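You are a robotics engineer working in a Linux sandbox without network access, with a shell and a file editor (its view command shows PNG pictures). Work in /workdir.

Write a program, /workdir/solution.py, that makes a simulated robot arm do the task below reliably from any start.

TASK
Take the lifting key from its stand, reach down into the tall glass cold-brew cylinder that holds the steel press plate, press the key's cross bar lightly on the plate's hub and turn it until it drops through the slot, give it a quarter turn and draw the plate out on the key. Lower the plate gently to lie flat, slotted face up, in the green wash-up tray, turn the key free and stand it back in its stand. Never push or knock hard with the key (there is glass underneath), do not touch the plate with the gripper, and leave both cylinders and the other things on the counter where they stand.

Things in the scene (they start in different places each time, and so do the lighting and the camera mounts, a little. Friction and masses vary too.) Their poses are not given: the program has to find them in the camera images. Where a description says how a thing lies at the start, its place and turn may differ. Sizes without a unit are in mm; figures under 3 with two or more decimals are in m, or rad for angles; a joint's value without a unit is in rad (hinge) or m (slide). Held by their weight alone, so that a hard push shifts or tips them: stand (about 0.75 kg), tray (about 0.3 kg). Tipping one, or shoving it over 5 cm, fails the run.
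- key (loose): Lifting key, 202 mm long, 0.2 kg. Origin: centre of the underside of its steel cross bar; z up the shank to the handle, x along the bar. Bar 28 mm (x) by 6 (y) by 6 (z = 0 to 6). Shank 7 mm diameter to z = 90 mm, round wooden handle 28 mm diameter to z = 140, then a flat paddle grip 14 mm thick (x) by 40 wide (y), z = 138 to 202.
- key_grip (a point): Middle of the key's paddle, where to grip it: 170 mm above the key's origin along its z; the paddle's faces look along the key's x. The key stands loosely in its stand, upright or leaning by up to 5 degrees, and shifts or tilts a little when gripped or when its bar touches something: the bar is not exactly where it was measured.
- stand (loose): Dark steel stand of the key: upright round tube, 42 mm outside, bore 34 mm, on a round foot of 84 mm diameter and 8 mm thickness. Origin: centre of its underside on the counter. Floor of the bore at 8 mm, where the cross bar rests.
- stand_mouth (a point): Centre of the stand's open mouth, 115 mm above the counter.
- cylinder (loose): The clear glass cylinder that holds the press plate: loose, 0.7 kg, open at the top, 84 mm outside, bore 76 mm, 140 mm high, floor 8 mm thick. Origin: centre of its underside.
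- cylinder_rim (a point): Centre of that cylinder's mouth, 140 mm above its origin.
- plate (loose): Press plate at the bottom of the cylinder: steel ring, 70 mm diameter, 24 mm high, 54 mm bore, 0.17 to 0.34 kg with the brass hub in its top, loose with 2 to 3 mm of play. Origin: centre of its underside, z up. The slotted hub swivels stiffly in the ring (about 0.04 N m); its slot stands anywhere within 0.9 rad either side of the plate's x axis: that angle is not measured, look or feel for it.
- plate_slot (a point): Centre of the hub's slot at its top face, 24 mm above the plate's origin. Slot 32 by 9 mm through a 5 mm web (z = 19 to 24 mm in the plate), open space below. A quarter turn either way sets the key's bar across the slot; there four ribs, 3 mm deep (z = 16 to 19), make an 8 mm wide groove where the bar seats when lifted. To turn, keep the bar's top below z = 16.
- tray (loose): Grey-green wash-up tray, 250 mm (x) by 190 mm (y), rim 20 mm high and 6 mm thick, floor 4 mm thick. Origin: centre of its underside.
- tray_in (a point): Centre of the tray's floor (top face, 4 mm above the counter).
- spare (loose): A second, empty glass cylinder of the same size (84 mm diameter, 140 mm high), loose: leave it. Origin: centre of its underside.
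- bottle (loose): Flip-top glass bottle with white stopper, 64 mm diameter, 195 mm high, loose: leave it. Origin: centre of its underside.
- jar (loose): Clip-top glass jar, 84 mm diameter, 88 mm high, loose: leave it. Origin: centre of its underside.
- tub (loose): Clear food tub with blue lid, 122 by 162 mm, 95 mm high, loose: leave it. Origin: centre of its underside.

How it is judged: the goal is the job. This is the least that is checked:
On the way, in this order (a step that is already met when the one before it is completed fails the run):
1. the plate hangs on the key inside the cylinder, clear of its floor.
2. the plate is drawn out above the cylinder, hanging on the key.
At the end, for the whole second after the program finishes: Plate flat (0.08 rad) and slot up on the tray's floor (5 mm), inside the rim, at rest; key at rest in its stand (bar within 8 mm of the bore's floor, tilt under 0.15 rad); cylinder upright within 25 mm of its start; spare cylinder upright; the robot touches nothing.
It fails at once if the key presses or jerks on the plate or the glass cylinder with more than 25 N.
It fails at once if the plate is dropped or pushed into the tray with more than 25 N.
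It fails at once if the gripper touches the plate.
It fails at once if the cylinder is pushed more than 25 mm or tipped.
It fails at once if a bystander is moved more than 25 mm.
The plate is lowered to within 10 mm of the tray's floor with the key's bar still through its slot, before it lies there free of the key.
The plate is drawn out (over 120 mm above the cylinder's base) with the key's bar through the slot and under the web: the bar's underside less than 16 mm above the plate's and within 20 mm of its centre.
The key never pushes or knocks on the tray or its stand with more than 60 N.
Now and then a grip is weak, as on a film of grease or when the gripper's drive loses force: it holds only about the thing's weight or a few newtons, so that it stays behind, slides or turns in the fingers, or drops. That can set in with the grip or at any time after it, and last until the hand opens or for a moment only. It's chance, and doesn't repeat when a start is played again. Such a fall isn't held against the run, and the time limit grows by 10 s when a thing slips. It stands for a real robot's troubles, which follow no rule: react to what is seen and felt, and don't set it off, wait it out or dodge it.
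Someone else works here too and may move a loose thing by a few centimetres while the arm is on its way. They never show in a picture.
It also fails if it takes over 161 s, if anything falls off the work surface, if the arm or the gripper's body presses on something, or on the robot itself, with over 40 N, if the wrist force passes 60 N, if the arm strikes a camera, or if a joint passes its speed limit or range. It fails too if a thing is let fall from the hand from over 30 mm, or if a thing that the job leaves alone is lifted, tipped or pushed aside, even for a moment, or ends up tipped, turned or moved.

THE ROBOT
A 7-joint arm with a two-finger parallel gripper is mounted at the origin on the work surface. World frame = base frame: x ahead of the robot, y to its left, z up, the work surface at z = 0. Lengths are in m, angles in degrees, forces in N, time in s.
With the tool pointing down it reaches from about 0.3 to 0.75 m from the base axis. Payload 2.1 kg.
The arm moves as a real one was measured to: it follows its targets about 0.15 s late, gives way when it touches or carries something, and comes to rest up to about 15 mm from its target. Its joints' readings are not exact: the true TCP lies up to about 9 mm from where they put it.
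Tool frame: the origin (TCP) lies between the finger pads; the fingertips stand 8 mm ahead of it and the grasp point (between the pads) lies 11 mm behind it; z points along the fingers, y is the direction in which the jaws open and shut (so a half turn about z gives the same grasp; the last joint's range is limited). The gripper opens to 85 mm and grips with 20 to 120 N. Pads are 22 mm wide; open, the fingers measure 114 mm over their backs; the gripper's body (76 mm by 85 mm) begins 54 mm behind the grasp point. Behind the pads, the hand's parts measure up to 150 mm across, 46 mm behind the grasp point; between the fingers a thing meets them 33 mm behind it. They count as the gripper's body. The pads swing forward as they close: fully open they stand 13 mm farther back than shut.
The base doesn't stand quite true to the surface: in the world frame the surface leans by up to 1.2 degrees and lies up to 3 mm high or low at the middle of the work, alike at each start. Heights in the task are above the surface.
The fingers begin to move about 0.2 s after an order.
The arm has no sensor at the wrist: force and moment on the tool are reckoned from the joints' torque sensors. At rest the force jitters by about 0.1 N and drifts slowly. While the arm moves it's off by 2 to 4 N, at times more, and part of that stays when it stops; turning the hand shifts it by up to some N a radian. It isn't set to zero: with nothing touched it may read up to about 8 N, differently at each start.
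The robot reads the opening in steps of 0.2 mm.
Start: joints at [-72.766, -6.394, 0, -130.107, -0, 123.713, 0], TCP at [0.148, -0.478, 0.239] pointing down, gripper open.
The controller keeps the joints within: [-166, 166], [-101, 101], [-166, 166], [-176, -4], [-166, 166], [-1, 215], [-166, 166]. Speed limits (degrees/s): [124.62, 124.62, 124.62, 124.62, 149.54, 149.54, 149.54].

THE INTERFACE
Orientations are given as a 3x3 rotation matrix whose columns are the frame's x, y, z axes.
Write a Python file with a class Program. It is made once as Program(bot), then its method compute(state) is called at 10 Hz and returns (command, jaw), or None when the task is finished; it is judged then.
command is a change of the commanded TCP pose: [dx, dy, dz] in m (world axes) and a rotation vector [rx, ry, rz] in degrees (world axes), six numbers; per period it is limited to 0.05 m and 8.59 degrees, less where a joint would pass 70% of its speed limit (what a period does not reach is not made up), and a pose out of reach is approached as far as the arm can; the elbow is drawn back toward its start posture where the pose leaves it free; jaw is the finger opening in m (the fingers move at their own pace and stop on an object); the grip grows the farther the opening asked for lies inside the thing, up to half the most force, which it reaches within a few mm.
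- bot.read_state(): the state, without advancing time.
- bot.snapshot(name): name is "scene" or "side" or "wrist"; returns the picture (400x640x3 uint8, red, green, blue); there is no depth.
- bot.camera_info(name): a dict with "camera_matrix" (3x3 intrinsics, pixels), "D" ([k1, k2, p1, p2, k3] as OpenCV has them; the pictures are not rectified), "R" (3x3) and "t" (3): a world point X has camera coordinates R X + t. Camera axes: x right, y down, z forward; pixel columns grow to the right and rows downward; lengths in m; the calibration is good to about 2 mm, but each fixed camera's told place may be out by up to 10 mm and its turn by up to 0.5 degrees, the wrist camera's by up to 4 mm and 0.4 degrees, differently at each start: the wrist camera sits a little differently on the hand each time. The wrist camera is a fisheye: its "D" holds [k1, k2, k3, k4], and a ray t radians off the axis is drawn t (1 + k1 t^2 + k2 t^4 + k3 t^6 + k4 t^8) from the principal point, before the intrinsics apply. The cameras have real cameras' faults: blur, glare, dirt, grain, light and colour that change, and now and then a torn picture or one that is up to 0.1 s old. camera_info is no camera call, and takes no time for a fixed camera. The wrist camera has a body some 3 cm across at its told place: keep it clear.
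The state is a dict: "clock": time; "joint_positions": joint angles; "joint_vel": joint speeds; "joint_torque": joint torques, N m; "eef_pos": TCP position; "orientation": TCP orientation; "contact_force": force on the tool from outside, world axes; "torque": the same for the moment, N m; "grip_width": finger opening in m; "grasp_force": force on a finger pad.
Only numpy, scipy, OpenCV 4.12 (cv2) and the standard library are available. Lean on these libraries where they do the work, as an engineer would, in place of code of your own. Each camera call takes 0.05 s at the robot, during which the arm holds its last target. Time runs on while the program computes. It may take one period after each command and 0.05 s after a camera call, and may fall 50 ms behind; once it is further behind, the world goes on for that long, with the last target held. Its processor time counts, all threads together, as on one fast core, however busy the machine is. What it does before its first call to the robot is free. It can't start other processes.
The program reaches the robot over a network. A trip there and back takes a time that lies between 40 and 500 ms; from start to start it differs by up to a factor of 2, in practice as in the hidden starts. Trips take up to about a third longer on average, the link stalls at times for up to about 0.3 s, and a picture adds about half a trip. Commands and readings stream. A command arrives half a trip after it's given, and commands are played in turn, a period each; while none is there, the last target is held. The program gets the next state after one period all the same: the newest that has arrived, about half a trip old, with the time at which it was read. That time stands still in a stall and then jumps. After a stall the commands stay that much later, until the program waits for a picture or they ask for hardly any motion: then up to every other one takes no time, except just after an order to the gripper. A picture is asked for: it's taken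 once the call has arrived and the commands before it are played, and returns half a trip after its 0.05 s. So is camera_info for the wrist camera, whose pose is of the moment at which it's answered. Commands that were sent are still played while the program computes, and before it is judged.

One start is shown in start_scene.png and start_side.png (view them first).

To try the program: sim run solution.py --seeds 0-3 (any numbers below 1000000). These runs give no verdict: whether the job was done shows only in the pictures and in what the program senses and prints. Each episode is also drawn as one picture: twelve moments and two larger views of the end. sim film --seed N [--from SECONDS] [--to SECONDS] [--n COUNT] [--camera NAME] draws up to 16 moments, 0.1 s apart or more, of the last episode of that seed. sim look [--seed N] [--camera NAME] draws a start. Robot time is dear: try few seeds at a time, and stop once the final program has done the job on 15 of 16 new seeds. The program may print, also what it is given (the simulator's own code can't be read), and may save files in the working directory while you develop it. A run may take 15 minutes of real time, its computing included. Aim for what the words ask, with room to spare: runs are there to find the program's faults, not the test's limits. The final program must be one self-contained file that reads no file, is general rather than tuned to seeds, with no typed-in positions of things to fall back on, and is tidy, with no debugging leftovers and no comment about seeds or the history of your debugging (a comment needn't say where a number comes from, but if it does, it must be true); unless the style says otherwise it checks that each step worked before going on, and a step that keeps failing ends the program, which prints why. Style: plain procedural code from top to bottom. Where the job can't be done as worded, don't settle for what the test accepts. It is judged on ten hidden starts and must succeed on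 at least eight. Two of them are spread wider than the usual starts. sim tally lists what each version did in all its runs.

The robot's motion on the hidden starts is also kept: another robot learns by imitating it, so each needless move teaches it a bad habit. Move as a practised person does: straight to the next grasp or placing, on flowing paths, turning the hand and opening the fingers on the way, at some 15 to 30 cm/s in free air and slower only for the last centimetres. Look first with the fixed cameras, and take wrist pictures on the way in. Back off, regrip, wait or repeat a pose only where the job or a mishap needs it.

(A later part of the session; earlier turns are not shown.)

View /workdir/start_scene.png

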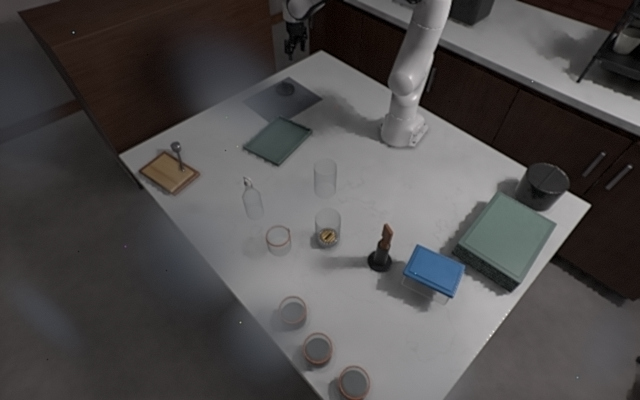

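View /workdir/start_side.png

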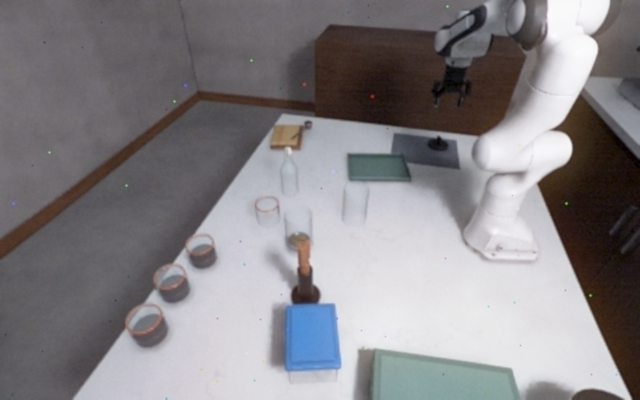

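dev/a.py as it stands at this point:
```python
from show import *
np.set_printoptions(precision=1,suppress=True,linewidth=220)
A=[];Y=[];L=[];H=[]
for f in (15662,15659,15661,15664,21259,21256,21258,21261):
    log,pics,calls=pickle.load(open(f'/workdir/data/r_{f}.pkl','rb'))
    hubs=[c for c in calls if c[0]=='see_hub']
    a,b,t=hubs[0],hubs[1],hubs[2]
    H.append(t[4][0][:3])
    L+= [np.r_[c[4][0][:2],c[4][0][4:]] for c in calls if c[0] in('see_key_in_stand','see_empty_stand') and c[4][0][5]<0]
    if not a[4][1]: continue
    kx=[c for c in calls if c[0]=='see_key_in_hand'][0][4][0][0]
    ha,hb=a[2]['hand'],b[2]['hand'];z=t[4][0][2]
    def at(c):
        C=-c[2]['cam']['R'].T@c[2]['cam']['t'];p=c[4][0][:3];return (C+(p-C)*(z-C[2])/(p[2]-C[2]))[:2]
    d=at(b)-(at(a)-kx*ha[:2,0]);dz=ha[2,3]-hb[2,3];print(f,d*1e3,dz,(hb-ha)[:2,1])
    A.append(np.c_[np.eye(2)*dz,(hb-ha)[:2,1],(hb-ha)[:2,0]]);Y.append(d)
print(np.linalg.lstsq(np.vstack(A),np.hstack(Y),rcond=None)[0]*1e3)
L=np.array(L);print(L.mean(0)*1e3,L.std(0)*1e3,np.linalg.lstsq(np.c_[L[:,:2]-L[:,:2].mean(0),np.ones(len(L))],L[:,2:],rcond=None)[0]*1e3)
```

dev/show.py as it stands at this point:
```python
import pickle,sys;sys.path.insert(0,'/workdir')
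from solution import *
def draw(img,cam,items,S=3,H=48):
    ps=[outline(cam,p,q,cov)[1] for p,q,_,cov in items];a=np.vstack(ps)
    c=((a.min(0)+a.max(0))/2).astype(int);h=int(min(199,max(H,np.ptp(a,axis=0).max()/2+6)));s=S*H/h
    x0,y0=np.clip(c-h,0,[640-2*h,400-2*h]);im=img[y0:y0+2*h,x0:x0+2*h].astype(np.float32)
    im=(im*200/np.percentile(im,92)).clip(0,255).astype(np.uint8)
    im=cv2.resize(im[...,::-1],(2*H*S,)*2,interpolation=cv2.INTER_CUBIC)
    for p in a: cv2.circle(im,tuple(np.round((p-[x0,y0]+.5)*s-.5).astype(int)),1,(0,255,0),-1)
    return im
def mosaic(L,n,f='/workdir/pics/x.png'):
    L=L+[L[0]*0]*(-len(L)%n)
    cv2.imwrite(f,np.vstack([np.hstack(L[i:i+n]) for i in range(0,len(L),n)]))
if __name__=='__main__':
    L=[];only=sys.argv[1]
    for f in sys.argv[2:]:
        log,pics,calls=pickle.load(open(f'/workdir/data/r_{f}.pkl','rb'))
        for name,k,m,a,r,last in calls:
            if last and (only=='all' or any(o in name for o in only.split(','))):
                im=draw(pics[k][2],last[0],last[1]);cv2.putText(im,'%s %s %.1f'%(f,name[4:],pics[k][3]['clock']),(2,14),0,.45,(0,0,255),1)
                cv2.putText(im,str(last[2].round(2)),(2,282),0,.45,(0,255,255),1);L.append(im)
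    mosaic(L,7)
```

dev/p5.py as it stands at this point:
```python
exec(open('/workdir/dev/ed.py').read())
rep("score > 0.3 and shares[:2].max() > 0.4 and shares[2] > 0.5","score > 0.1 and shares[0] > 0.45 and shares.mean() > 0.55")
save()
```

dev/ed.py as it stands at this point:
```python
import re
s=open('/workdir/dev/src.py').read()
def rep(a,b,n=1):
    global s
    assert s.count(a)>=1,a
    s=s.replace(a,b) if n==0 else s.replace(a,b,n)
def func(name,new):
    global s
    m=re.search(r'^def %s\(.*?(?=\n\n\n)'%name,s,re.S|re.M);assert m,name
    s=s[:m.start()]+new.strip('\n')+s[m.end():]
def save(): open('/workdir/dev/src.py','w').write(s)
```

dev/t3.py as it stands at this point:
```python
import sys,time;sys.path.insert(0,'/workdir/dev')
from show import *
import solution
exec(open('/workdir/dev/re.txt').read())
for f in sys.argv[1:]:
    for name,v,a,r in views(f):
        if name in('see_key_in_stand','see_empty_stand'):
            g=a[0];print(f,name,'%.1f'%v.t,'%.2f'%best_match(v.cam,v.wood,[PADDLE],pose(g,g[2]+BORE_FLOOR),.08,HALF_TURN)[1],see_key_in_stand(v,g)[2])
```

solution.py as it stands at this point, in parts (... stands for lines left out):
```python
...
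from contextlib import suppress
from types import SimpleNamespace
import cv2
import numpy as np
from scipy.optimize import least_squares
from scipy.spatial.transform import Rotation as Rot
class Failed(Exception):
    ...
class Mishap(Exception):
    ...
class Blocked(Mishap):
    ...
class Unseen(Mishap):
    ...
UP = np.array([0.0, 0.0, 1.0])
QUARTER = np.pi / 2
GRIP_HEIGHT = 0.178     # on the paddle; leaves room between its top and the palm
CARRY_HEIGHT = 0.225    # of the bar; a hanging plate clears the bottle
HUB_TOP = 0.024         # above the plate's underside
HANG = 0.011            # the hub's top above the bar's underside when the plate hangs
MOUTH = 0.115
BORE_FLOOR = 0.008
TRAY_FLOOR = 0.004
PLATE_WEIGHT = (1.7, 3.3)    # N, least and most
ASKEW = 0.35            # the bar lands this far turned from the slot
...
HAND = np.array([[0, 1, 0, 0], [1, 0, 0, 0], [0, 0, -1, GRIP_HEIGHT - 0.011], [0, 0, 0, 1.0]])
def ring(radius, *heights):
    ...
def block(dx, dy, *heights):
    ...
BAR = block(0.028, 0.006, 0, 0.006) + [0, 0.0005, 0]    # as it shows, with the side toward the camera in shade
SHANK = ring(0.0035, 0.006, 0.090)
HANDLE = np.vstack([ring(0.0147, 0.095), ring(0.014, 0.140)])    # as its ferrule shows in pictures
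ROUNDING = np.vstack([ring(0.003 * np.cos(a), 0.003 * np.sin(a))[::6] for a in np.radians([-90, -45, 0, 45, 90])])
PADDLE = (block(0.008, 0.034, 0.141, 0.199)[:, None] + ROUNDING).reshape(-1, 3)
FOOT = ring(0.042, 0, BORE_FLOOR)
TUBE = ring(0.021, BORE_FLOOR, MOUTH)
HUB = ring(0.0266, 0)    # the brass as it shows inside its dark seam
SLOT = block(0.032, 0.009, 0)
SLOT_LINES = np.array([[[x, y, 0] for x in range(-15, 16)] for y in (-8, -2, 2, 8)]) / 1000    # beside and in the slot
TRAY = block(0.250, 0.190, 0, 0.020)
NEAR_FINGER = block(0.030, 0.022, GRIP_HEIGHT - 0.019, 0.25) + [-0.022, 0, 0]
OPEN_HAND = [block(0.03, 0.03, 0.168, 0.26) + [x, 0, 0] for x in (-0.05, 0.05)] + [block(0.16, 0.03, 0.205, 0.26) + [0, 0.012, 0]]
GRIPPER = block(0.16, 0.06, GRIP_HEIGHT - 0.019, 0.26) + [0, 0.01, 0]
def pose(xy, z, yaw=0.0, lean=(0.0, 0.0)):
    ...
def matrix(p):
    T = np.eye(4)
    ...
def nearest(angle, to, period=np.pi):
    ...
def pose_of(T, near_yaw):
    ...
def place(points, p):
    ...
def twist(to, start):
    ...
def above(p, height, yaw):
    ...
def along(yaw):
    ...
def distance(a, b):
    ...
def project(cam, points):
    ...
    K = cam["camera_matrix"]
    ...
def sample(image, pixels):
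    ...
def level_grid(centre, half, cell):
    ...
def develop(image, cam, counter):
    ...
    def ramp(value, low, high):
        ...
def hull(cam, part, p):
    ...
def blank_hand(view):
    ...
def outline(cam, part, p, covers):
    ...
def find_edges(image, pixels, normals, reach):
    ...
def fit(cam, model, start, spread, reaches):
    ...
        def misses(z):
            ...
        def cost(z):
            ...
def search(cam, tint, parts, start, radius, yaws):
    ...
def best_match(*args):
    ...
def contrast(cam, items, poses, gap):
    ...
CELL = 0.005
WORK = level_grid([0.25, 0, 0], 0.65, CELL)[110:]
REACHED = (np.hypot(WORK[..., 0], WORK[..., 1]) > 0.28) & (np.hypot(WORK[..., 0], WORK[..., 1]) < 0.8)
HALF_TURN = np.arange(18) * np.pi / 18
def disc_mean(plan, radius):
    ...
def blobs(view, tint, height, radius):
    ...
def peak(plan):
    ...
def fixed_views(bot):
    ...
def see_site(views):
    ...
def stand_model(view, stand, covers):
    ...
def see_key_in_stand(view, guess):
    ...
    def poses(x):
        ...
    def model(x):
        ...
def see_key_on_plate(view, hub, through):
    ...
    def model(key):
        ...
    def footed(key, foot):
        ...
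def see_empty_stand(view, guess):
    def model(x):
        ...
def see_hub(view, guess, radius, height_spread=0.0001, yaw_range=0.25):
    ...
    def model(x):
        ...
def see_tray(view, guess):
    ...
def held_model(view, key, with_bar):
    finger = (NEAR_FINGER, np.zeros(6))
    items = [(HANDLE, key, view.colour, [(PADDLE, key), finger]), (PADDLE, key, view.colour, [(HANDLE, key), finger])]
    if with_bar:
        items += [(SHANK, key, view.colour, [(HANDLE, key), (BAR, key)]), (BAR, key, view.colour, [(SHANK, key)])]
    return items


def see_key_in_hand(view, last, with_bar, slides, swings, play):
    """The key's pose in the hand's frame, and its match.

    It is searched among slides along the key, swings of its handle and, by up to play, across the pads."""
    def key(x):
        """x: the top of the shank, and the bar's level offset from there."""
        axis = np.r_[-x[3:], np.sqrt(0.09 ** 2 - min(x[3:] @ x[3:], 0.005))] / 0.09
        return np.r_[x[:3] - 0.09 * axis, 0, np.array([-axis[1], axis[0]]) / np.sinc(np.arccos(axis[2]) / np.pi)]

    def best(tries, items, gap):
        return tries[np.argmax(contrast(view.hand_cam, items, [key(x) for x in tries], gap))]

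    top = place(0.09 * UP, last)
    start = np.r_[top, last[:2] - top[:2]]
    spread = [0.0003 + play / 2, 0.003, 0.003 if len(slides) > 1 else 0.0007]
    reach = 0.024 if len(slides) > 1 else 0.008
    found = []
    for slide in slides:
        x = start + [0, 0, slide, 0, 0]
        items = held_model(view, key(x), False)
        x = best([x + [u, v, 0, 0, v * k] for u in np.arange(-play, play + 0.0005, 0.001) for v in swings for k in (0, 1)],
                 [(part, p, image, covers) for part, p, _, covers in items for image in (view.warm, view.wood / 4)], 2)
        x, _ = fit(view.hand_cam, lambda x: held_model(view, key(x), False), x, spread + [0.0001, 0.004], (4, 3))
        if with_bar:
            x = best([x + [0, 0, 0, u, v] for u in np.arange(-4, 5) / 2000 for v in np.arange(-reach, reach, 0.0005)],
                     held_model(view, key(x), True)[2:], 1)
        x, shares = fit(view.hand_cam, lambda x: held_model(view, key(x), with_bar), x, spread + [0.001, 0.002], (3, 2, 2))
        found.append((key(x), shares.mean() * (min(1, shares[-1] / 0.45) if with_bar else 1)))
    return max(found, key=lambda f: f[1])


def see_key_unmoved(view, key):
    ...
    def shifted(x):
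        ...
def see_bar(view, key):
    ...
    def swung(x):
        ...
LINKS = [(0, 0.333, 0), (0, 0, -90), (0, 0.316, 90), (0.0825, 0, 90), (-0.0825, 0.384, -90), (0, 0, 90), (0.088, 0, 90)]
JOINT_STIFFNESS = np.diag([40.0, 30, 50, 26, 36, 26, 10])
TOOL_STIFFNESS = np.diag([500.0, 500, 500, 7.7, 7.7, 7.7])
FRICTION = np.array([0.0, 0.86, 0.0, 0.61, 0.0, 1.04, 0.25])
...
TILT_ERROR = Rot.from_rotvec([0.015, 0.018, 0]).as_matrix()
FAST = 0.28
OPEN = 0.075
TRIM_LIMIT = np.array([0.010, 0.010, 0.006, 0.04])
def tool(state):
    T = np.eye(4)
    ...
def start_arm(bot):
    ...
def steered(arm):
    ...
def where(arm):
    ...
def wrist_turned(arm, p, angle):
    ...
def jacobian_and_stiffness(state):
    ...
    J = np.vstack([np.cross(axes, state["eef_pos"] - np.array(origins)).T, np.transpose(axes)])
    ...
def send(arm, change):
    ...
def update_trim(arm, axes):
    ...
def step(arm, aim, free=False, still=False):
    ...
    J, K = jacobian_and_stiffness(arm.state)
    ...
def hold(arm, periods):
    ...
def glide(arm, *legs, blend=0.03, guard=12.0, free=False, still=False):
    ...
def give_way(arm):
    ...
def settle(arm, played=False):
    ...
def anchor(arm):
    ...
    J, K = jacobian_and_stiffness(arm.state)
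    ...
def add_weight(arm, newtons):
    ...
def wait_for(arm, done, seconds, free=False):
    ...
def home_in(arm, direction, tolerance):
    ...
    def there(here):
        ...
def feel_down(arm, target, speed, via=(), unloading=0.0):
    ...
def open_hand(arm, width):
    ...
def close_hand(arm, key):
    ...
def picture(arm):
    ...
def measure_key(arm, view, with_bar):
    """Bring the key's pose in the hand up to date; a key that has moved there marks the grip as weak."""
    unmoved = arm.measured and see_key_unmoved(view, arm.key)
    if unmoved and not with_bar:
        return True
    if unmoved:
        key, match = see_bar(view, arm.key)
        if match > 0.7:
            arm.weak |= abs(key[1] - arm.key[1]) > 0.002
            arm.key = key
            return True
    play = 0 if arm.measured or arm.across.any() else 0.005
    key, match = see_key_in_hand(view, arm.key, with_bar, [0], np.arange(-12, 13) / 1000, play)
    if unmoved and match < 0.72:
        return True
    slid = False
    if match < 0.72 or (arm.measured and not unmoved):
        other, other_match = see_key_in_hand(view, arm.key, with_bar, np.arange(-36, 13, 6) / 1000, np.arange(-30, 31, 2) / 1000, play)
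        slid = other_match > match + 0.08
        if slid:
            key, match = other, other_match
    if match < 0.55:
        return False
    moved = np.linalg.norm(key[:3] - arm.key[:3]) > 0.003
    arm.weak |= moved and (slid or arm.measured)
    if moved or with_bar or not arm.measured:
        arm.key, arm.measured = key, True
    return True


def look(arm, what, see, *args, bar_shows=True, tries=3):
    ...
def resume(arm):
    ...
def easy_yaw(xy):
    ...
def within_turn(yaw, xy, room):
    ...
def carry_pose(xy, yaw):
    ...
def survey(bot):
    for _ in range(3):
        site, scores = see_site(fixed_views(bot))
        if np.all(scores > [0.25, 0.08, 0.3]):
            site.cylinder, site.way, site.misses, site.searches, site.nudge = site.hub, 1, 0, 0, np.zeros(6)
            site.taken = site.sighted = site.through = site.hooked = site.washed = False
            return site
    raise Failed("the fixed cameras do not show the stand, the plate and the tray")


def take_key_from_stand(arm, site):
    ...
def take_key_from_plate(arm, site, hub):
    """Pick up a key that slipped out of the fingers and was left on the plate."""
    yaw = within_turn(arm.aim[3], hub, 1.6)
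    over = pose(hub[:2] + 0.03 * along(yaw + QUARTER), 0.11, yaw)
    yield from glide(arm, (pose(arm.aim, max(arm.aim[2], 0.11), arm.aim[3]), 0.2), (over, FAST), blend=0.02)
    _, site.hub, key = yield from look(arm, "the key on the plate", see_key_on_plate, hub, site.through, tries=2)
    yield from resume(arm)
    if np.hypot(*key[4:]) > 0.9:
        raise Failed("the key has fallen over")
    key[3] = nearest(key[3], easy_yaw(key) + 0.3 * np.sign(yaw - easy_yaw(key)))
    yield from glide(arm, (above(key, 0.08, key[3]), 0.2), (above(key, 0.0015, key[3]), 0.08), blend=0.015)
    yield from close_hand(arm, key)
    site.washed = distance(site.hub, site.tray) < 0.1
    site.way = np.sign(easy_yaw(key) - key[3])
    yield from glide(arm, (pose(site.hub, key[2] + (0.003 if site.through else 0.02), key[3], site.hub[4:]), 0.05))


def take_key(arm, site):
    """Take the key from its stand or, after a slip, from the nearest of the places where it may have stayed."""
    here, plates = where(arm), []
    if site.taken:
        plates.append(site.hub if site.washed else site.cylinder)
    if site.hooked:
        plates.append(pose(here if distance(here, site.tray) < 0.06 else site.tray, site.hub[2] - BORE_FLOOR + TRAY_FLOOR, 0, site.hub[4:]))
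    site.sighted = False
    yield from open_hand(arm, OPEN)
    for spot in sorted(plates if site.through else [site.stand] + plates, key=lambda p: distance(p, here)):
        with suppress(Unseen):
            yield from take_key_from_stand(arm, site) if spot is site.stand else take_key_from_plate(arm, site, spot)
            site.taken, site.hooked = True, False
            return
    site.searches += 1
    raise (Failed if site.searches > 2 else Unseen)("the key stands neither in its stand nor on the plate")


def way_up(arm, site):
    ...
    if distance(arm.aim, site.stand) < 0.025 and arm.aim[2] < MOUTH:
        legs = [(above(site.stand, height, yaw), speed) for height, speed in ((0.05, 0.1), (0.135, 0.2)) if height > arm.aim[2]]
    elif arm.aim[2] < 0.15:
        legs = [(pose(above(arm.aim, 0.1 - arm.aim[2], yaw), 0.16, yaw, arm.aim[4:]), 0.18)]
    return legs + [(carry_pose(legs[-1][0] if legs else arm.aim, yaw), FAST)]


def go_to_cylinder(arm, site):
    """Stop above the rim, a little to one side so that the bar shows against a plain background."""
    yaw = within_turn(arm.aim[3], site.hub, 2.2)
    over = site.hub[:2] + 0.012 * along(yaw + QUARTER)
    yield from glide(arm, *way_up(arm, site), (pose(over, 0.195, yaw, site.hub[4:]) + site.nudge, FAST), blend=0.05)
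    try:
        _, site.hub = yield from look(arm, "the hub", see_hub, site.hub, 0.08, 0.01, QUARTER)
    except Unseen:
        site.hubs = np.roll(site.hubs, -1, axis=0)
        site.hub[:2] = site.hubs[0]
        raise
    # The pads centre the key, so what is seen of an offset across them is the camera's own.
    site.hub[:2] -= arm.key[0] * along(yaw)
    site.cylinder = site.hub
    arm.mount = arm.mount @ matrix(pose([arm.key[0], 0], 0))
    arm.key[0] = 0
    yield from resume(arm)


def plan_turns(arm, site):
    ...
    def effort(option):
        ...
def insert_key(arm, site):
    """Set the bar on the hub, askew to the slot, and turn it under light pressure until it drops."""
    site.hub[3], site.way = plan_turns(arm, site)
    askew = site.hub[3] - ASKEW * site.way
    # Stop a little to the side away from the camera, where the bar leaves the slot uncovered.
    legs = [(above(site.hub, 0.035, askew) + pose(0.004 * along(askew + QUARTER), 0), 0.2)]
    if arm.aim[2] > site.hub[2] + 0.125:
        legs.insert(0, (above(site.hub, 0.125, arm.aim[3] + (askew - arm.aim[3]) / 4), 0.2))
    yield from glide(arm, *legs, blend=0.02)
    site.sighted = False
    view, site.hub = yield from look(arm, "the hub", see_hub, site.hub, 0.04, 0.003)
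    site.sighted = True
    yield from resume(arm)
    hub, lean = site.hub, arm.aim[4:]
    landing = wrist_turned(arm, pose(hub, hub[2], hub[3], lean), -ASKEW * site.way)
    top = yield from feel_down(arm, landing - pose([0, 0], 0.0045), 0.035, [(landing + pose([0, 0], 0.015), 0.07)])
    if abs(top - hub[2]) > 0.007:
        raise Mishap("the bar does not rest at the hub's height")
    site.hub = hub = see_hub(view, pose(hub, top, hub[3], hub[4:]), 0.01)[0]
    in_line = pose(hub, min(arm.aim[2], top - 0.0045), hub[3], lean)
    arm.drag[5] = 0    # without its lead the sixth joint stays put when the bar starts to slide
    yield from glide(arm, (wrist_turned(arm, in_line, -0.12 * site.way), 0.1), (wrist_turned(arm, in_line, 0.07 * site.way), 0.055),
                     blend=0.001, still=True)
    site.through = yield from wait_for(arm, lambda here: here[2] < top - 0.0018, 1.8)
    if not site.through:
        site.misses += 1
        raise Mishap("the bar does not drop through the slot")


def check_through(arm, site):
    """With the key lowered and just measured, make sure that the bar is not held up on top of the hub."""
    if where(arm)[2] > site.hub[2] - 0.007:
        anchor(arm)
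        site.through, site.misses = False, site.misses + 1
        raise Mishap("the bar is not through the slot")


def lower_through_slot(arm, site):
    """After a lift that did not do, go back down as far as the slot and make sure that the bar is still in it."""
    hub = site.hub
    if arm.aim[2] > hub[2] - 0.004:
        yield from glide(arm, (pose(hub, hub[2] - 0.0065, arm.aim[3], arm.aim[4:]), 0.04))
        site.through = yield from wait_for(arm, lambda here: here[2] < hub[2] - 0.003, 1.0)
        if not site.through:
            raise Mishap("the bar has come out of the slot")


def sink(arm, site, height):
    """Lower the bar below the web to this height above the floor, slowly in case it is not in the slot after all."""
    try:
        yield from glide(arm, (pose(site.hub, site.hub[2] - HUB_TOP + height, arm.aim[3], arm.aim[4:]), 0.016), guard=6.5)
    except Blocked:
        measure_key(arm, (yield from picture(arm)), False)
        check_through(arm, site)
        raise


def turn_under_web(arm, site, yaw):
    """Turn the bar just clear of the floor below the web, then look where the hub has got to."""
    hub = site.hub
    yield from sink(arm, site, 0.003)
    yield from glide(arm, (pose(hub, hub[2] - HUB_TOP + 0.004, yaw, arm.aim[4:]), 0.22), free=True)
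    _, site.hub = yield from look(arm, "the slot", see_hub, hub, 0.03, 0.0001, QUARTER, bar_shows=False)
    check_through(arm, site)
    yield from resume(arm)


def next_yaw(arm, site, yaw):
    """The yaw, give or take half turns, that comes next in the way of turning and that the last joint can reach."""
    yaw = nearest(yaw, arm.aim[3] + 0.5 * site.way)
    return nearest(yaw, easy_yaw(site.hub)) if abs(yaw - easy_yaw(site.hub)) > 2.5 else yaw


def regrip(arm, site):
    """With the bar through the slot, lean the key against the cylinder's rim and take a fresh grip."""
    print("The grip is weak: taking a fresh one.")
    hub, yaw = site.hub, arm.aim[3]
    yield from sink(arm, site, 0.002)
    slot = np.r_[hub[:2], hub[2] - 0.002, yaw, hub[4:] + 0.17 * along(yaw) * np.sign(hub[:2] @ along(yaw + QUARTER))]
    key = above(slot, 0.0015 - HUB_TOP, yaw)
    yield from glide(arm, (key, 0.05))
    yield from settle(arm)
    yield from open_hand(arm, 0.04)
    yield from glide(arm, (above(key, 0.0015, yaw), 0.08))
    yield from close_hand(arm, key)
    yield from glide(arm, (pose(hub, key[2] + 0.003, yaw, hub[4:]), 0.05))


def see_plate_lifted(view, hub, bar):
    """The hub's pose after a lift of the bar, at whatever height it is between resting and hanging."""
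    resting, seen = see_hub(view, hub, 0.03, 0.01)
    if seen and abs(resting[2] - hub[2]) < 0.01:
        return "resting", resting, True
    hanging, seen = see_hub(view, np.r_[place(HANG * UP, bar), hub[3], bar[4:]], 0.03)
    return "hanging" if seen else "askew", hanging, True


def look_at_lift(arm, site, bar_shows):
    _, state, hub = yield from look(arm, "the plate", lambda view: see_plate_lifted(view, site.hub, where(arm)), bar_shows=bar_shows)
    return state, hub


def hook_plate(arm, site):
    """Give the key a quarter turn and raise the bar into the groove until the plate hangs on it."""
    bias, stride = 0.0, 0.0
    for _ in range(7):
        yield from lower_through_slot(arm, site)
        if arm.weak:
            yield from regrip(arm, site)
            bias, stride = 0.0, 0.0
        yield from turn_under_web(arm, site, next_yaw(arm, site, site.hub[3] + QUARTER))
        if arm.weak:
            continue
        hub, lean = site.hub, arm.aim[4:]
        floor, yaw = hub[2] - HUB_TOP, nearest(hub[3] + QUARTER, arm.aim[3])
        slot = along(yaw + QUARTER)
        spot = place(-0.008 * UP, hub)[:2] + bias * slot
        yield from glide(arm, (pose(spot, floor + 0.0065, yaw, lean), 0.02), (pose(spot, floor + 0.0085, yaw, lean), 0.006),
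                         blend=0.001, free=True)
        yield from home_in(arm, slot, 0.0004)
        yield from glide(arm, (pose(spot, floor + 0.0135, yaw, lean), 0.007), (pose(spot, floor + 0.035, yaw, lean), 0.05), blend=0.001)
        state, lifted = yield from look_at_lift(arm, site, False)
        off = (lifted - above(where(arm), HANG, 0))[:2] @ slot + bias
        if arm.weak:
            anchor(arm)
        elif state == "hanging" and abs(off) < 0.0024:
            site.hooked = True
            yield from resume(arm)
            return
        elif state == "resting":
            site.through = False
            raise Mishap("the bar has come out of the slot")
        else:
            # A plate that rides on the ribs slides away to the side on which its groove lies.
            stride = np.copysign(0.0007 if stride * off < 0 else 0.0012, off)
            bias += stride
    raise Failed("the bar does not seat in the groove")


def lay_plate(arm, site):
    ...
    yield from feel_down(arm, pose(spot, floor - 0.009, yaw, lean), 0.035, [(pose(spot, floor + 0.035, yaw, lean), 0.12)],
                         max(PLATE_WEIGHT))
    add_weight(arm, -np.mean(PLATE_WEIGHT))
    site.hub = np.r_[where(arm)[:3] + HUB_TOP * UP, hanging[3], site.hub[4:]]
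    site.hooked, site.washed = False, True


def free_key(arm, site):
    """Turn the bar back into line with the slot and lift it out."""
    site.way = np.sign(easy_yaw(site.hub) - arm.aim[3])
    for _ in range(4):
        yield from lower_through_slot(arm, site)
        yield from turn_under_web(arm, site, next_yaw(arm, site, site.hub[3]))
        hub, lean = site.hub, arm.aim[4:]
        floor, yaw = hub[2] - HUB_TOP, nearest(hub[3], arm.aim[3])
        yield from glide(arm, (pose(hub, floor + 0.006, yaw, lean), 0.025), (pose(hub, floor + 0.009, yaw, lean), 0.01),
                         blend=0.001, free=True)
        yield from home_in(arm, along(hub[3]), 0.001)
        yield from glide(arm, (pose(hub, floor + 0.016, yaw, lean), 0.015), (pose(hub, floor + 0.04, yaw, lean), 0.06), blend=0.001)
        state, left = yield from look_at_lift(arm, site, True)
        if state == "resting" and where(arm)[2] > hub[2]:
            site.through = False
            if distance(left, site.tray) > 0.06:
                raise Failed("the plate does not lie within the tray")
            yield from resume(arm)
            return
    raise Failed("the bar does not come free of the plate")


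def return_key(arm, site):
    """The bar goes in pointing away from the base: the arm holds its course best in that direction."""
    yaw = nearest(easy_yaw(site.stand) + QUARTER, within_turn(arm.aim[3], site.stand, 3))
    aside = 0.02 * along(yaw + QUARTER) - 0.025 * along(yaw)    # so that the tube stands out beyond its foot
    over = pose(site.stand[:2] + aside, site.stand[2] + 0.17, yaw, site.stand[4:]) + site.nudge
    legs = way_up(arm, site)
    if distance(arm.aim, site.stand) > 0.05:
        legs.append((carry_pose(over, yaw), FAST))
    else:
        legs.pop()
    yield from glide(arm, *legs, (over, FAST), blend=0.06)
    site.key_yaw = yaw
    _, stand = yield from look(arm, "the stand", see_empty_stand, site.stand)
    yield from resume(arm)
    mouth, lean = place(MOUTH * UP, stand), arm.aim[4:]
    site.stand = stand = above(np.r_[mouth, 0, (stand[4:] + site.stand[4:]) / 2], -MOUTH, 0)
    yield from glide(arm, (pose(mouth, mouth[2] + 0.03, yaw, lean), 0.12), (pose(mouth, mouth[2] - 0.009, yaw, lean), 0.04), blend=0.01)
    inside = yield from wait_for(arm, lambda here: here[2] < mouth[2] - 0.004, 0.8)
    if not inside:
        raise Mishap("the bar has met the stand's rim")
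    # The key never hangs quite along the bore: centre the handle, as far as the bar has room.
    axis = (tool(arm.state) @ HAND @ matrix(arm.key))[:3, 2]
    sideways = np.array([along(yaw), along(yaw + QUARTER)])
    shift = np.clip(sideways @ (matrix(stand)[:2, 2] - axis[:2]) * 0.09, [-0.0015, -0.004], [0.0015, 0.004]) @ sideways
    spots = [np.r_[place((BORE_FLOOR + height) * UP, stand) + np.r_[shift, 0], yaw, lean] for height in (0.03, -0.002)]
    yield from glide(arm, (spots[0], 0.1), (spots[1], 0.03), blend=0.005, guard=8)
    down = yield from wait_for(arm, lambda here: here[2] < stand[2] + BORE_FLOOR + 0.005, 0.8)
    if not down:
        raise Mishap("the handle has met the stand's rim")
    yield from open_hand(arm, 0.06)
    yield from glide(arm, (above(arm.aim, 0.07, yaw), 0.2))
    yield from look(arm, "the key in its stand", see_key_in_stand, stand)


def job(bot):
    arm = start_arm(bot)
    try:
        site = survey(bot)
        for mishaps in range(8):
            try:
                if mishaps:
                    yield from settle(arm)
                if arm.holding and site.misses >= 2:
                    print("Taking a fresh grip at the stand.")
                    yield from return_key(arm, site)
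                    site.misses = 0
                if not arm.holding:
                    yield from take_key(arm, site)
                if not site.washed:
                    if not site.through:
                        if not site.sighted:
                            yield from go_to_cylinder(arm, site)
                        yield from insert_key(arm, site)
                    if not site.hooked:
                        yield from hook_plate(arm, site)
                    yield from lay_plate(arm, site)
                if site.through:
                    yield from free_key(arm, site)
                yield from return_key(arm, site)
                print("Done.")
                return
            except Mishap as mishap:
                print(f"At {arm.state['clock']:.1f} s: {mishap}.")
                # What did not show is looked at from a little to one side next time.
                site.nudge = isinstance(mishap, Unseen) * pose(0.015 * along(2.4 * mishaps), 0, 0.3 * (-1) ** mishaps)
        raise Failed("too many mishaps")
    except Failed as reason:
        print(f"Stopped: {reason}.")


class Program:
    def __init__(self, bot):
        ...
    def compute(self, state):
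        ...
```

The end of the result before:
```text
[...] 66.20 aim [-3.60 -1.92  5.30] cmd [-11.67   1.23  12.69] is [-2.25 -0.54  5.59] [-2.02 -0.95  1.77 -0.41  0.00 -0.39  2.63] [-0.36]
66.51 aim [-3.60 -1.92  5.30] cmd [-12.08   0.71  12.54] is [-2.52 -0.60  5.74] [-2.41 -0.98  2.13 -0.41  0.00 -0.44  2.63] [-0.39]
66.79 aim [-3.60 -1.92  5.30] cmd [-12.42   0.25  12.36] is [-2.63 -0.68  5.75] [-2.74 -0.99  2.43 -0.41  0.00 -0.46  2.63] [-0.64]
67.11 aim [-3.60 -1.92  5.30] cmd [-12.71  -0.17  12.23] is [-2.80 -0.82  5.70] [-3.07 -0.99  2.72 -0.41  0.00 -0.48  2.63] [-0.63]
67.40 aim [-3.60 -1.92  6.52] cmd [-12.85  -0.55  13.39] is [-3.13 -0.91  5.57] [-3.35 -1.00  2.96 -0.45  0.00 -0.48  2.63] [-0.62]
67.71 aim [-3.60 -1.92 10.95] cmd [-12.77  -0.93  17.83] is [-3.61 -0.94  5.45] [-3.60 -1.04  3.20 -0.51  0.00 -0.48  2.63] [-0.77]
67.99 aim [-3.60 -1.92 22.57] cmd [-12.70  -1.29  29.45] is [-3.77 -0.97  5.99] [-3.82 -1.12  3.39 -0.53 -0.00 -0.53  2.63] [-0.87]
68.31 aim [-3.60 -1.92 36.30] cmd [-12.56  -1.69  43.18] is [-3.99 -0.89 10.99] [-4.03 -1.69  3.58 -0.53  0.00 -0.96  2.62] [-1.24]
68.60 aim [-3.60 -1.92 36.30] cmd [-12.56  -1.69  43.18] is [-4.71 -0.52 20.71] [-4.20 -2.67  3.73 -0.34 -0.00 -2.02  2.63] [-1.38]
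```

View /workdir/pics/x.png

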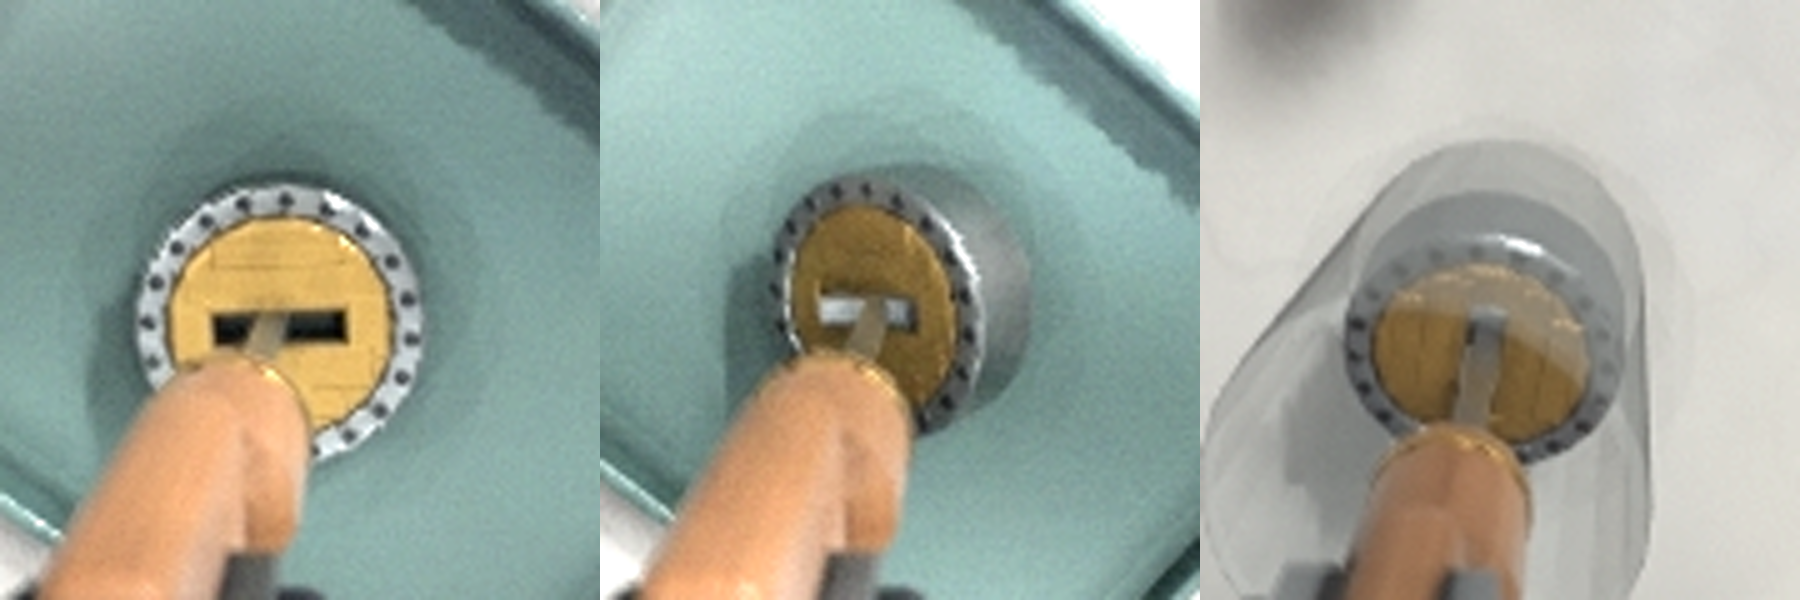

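```bash
cd /workdir && cat > dev/p17.py <<'E'
exec(open('/workdir/dev/ed.py').read())
def drop(name):
    global s
    m=re.search(r'^def %s\(.*?\n\n\n'%name,s,re.S|re.M);assert m,name
    s=s[:m.start()]+s[m.end():]
for n in ('regrip','sink','look_at_lift'): drop(n)
func('turn_under_web','''
def turn_under_web(arm, site, yaw):
    """Turn the bar just clear of the floor below the web and look at the hub. Returns the spot under its slot's middle.

    The way down is slow, in case the bar is not in the slot after all."""
    hub, lean = site.hub, arm.aim[4:]
    floor = hub[2] - HUB_TOP
    try:
        yield from glide(arm, (pose(hub, floor + 0.003, arm.aim[3], lean), 0.016), guard=6.5)
    except Blocked:
        measure_key(arm, (yield from picture(arm)), False)
        check_through(arm, site)
        raise
    yield from glide(arm, (pose(hub, floor + 0.004, yaw, lean), 0.22), free=True)
    _, site.hub = yield from look(arm, "the slot", see_hub, hub, 0.03, 0.0001, QUARTER, bar_shows=False)
    check_through(arm, site)
    yield from resume(arm)
    note(arm, "miss along/across", (site.hub - arm.aim)[:2] @ along(site.hub[3]) * 1000, (site.hub - arm.aim)[:2] @ along(site.hub[3] + QUARTER) * 1000, np.degrees(site.hub - arm.aim)[3])
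    if abs(site.hub[3] - hub[3]) > 0.6:
        site.hub[2] -= 0.004
        raise Mishap("the hub has turned with the key")
    # Across the slot the shank has a millimetre of play; more would only push the plate about.
    spot, across = place(-0.008 * UP, site.hub)[:2], along(site.hub[3] + QUARTER)
    off = (spot - arm.aim[:2]) @ across
    return spot - (off - np.clip(off, -0.0008, 0.0008)) * across
''')
func('lower_through_slot','''
def lower_through_slot(arm, site):
    """After a lift that did not do, go back down as far as the slot. Returns whether the bar is still in it."""
    hub = site.hub
    if arm.aim[2] > hub[2] - 0.004:
        yield from glide(arm, (pose(hub, hub[2] - 0.0065, arm.aim[3], arm.aim[4:]), 0.04))
        site.through = yield from wait_for(arm, lambda here: here[2] < hub[2] - 0.003, 1.0)
    return site.through
''')
func('see_plate_lifted','''
def see_plate_lifted(view, hub, arm):
    """After a lift of the bar: whether the plate is resting, hanging level or askew, and the hub's pose."""
    resting, seen = see_hub(view, hub, 0.03, 0.01)
    if seen and abs(resting[2] - hub[2]) < 0.01:
        return "resting", resting, True
    hanging, seen = see_hub(view, above(where(arm), HANG, hub[3]), 0.03)
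    return "hanging" if seen else "askew", hanging, True
''')
func('hook_plate','''
def hook_plate(arm, site):
    """Give the key a quarter turn and raise the bar into the groove until the plate hangs on it."""
    bias, stride = 0.0, 0.0
    for _ in range(5):
        if not (yield from lower_through_slot(arm, site)):
            raise Mishap("the bar has come out of the slot")
        spot = yield from turn_under_web(arm, site, next_yaw(arm, site, site.hub[3] + QUARTER))
        check_grip(arm, site)
        hub, lean = site.hub, arm.aim[4:]
        floor, yaw = hub[2] - HUB_TOP, nearest(hub[3] + QUARTER, arm.aim[3])
        slot = along(yaw + QUARTER)
        spot = spot + bias * slot
        yield from glide(arm, (pose(spot, floor + 0.0065, yaw, lean), 0.02), (pose(spot, floor + 0.0085, yaw, lean), 0.006),
                         blend=0.001, free=True)
        yield from home_in(arm, slot, 0.0004)
        note(arm, "homed", where(arm) - arm.aim, bias * 1000)
        yield from glide(arm, (pose(spot, floor + 0.0135, yaw, lean), 0.007), (pose(spot, floor + 0.035, yaw, lean), 0.05), blend=0.001)
        _, state, lifted = yield from look(arm, "the plate", see_plate_lifted, hub, arm, bar_shows=False)
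        check_grip(arm, site)
        off = (lifted - above(where(arm), HANG, 0))[:2] @ slot + bias
        note(arm, "off", off * 1000)
        if state == "hanging" and abs(off) < 0.0024:
            site.hooked = True
            yield from resume(arm)
            return
        # A plate that rides on the ribs slides away to the side on which its groove lies.
        stride = np.copysign(0.0006 if stride * off < 0 else 0.0011, off)
        bias += stride
    raise Failed("the bar does not seat in the groove")
''')
func('free_key','''
def free_key(arm, site):
    """Turn the bar back into line with the slot and lift it out."""
    site.way = np.sign(easy_yaw(site.hub) - arm.aim[3])
    for _ in range(4):
        lean, floor = arm.aim[4:], site.hub[2] - HUB_TOP
        if (yield from lower_through_slot(arm, site)):
            spot = yield from turn_under_web(arm, site, next_yaw(arm, site, site.hub[3]))
            yaw, lean = nearest(site.hub[3], arm.aim[3]), arm.aim[4:]
            yield from glide(arm, (pose(spot, floor + 0.006, yaw, lean), 0.025), (pose(spot, floor + 0.009, yaw, lean), 0.01),
                             blend=0.001, free=True)
            yield from home_in(arm, along(yaw), 0.001)
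            note(arm, "homed", where(arm) - arm.aim)
        raised = [pose(arm.aim, floor + height, arm.aim[3], lean) for height in (0.018, 0.04)]
        yield from glide(arm, (raised[0], 0.015), (raised[1], 0.06), blend=0.001)
        _, state, left = yield from look(arm, "the plate", see_plate_lifted, site.hub, arm)
        if state == "resting" and where(arm)[2] > site.hub[2]:
            site.through = False
            if site.washed and distance(left, site.tray) > 0.06:
                raise Failed("the plate does not lie within the tray")
            yield from resume(arm)
            return
    raise Failed("the bar does not come free of the plate")
''')
rep('''def go_to_cylinder(''','''def check_grip(arm, site):
    """Before the plate is lifted, a grip that has proved weak is worth renewing."""
    if arm.weak and site.regrips < 2:
        anchor(arm)
        raise Mishap("the key moves in the fingers")


def go_to_cylinder(''')
rep('''    arm.key[0] = 0
    yield from resume(arm)
''','''    arm.key[0] = 0
    check_grip(arm, site)
    yield from resume(arm)
''')
rep('''    site.sighted = True
    yield from resume(arm)
''','''    site.sighted = True
    check_grip(arm, site)
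    yield from resume(arm)
''')
rep('''    yield from open_hand(arm, 0.06)
    yield from glide(arm, (above(arm.aim, 0.07, yaw), 0.2))
    yield from look(arm, "the key in its stand", see_key_in_stand, stand)
''','''    yield from open_hand(arm, OPEN)


def leave_key(arm, site):
    yield from glide(arm, (above(arm.aim, max(0, site.stand[2] + 0.078 - arm.aim[2]), arm.aim[3]) + site.nudge, 0.2))
    yield from look(arm, "the key in its stand", see_key_in_stand, site.stand)
''')
rep('''    site.washed = distance(site.hub, site.tray) < 0.1
''','''    site.washed = distance(site.hub, site.tray) < 0.1
    arm.weak = site.through    # the bar is out of sight, and the groove cannot be found without seeing it
''')
rep("site.cylinder, site.way, site.misses, site.searches, site.nudge = site.hub, 1, 0, 0, np.zeros(6)","site.cylinder, site.nudge, site.way = site.hub, np.zeros(6), 1\n            site.misses = site.searches = site.regrips = 0")
rep("site.hooked = site.washed = False","site.hooked = site.washed = site.returned = False")
rep("> 0.002\n            arm.key = key","> 0.0025\n            arm.key = key")
func('job','''
def renew_grip(arm, site):
    """Stand the key in its stand, the one place where it can be let go of, and take it again."""
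    print("Taking a fresh grip at the stand.")
    if site.through:
        yield from free_key(arm, site)
    yield from return_key(arm, site)
    site.misses, site.regrips = 0, site.regrips + 1
    yield from take_key(arm, site)


def carry_on(arm, site):
    """Do what is left of the job."""
    if not arm.holding and not site.returned:
        yield from take_key(arm, site)
    if not site.washed:
        if not site.hooked and site.regrips < 2 and (arm.weak or site.misses >= 2):
            yield from renew_grip(arm, site)
        if not site.through:
            if not site.sighted:
                yield from go_to_cylinder(arm, site)
            yield from insert_key(arm, site)
        if not site.hooked:
            yield from hook_plate(arm, site)
        yield from lay_plate(arm, site)
    if site.through:
        yield from free_key(arm, site)
    if not site.returned:
        yield from return_key(arm, site)
        site.returned = True
    yield from leave_key(arm, site)


def job(bot):
    arm = start_arm(bot)
    try:
        site = survey(bot)
        for mishaps in range(9):
            try:
                if mishaps:
                    yield from settle(arm)
                yield from carry_on(arm, site)
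                print("Done.")
                return
            except Mishap as mishap:
                print(f"At {arm.state['clock']:.1f} s: {mishap}.")
                # What did not show is looked at from a little to one side next time.
                site.nudge = isinstance(mishap, Unseen) * pose(0.015 * along(2.4 * mishaps), 0, 0.3 * (-1) ** mishaps)
        raise Failed("too many mishaps")
    except Failed as reason:
        print(f"Stopped: {reason}.")
''')
rep('''    if site.through:
        yield from free_key(arm, site)
    yield from return_key(arm, site)
    site.misses''','''    if site.through:
        yield from free_key(arm, site)
    site.sighted = False
    yield from return_key(arm, site)
    site.misses''')
save()
E
python3 dev/p17.py; grep -v '^ *note(' dev/src.py > solution.py; cat > dev/t11.py <<'E'
import sys,time;sys.path.insert(0,'/workdir/dev')
from show import *
exec(open('/workdir/dev/re.txt').read())
np.set_printoptions(precision=1,suppress=True,linewidth=200)
for f in sys.argv[1:]:
    for name,v,a,r in views(f):
        if name=='see_key_in_hand':
            o=[f]
            for z in (0,.02):
                k,m=see_key_in_hand(v,a[0]+[0,0,z,0,0,0],True,[0],np.arange(-12,13)/1000,.005)
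                k2,m2=see_key_in_hand(v,a[0]+[0,0,z,0,0,0],True,np.arange(-36, 13, 6) / 1000, np.arange(-30, 31, 2) / 1000,.005)
                o+=[k*1e3,'%.2f'%m,'z %.1f'%(k2[2]*1e3),'%.2f |'%m2]
            print(*o);break
E
for f in "405 406 408 415" "26189 26190 26194 26195" "32577 32579 32578 17345" "26695 21256 21261 26696"; do OMP_NUM_THREADS=1 python3 dev/t11.py $f > /tmp/ob_${f:0:4} & done; wait; cat /tmp/ob_*
```

```text
26189 [-4.3  7.6  0.3  0.  25.9 19.2] 0.82 z -6.0 0.99 | [-4.8  2.4 19.4  0.  44.3 10.5] 0.74 z 2.7 0.84 |
26190 [  0.7   6.1  -0.9   0.   12.1 -10. ] 0.88 z -4.2 0.90 | [ -1.4   0.5  19.    0.   21.2 -13.5] 0.65 z -3.2 0.91 |
26194 [0.8 0.1 0.3 0.  4.3 1. ] 0.82 z 3.4 0.83 | [-1.4 -5.  19.5  0.  19.6 -9.3] 0.68 z 0.9 0.86 |
26195 [ 2.1  5.9 -1.4  0.  14.3 -6. ] 0.88 z -2.0 0.90 | [ -0.3   0.3  18.6   0.   86.9 -25.9] 0.50 z -2.0 0.90 |
26695 [ -1.2   0.1  -0.3   0.  -19.5  -1.4] 0.91 z -1.1 0.92 | [ -2.4  -5.   18.9   0.  -11.5 -11.3] 0.71 z -1.4 0.92 |
21256 [-1.5  4.7  0.   0.   4.4  0.6] 0.86 z -1.3 0.87 | [ -2.7  -0.6  18.8   0.   12.6 -10.4] 0.69 z -2.6 0.88 |
21261 [-0.4  8.3  0.8  0.  24.7 10.3] 0.95 z -2.1 0.99 | [-1.9  2.3 20.1  0.  26.8  4.6] 0.83 z -1.8 1.00 |
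26696 [-2.1  0.1  0.9  0.  -4.7 13.2] 0.88 z -2.0 0.90 | [-3.6 -5.  19.3  0.   3.8 14.9] 0.75 z -0.7 0.90 |
32577 [ 3.9  5.2  0.9  0.  10.7 -0.1] 0.93 z 0.6 0.94 | [ 2.1 -0.3 20.4  0.  24.4  4.1] 0.70 z 0.0 0.94 |
32579 [-0.9  9.5 -0.1  0.  34.8  2.6] 0.73 z -0.2 0.80 | [-2.3  3.9 18.9  0.  42.9  3.6] 0.57 z -0.2 0.80 |
32578 [ 2.8  3.2 -0.2  0.  10.9 -5.1] 0.81 z 1.3 0.84 | [-8.  -4.8 20.5  0.  76.2 26.8] 0.28 z -2.1 0.82 |
17345 [-1.4  5.   0.8  0.  45.4  5.8] 0.46 z -14.3 0.65 | [-3.2 -0.  19.5  0.  72.1 -1.1] 0.38 z 4.2 0.60 |
405 [-1.1  6.7  0.4  0.  44.3 20.3] 0.83 z -1.1 0.90 | [-2.1  1.3 18.2  0.  44.6 10.4] 0.81 z 6.6 0.87 |
406 [ 3.2  7.3  0.8  0.  30.2 -0.2] 0.67 z 10.6 0.73 | [  3.2   1.8  19.5   0.   67.2 -32.6] 0.62 z 3.6 0.75 |
408 [-0.6 12.9 -1.9  0.  22.8 -0.1] 0.95 z -3.8 0.95 | [ -1.2   6.9  17.8   0.   32.1 -19.9] 0.71 z -4.7 0.94 |
415 [  0.    1.5  -1.3   0.  -10.5   0.4] 0.94 z -9.0 0.94 | [-2.4 -4.3 19.5  0.   2.8 15.9] 0.70 z -7.7 0.94 |
```

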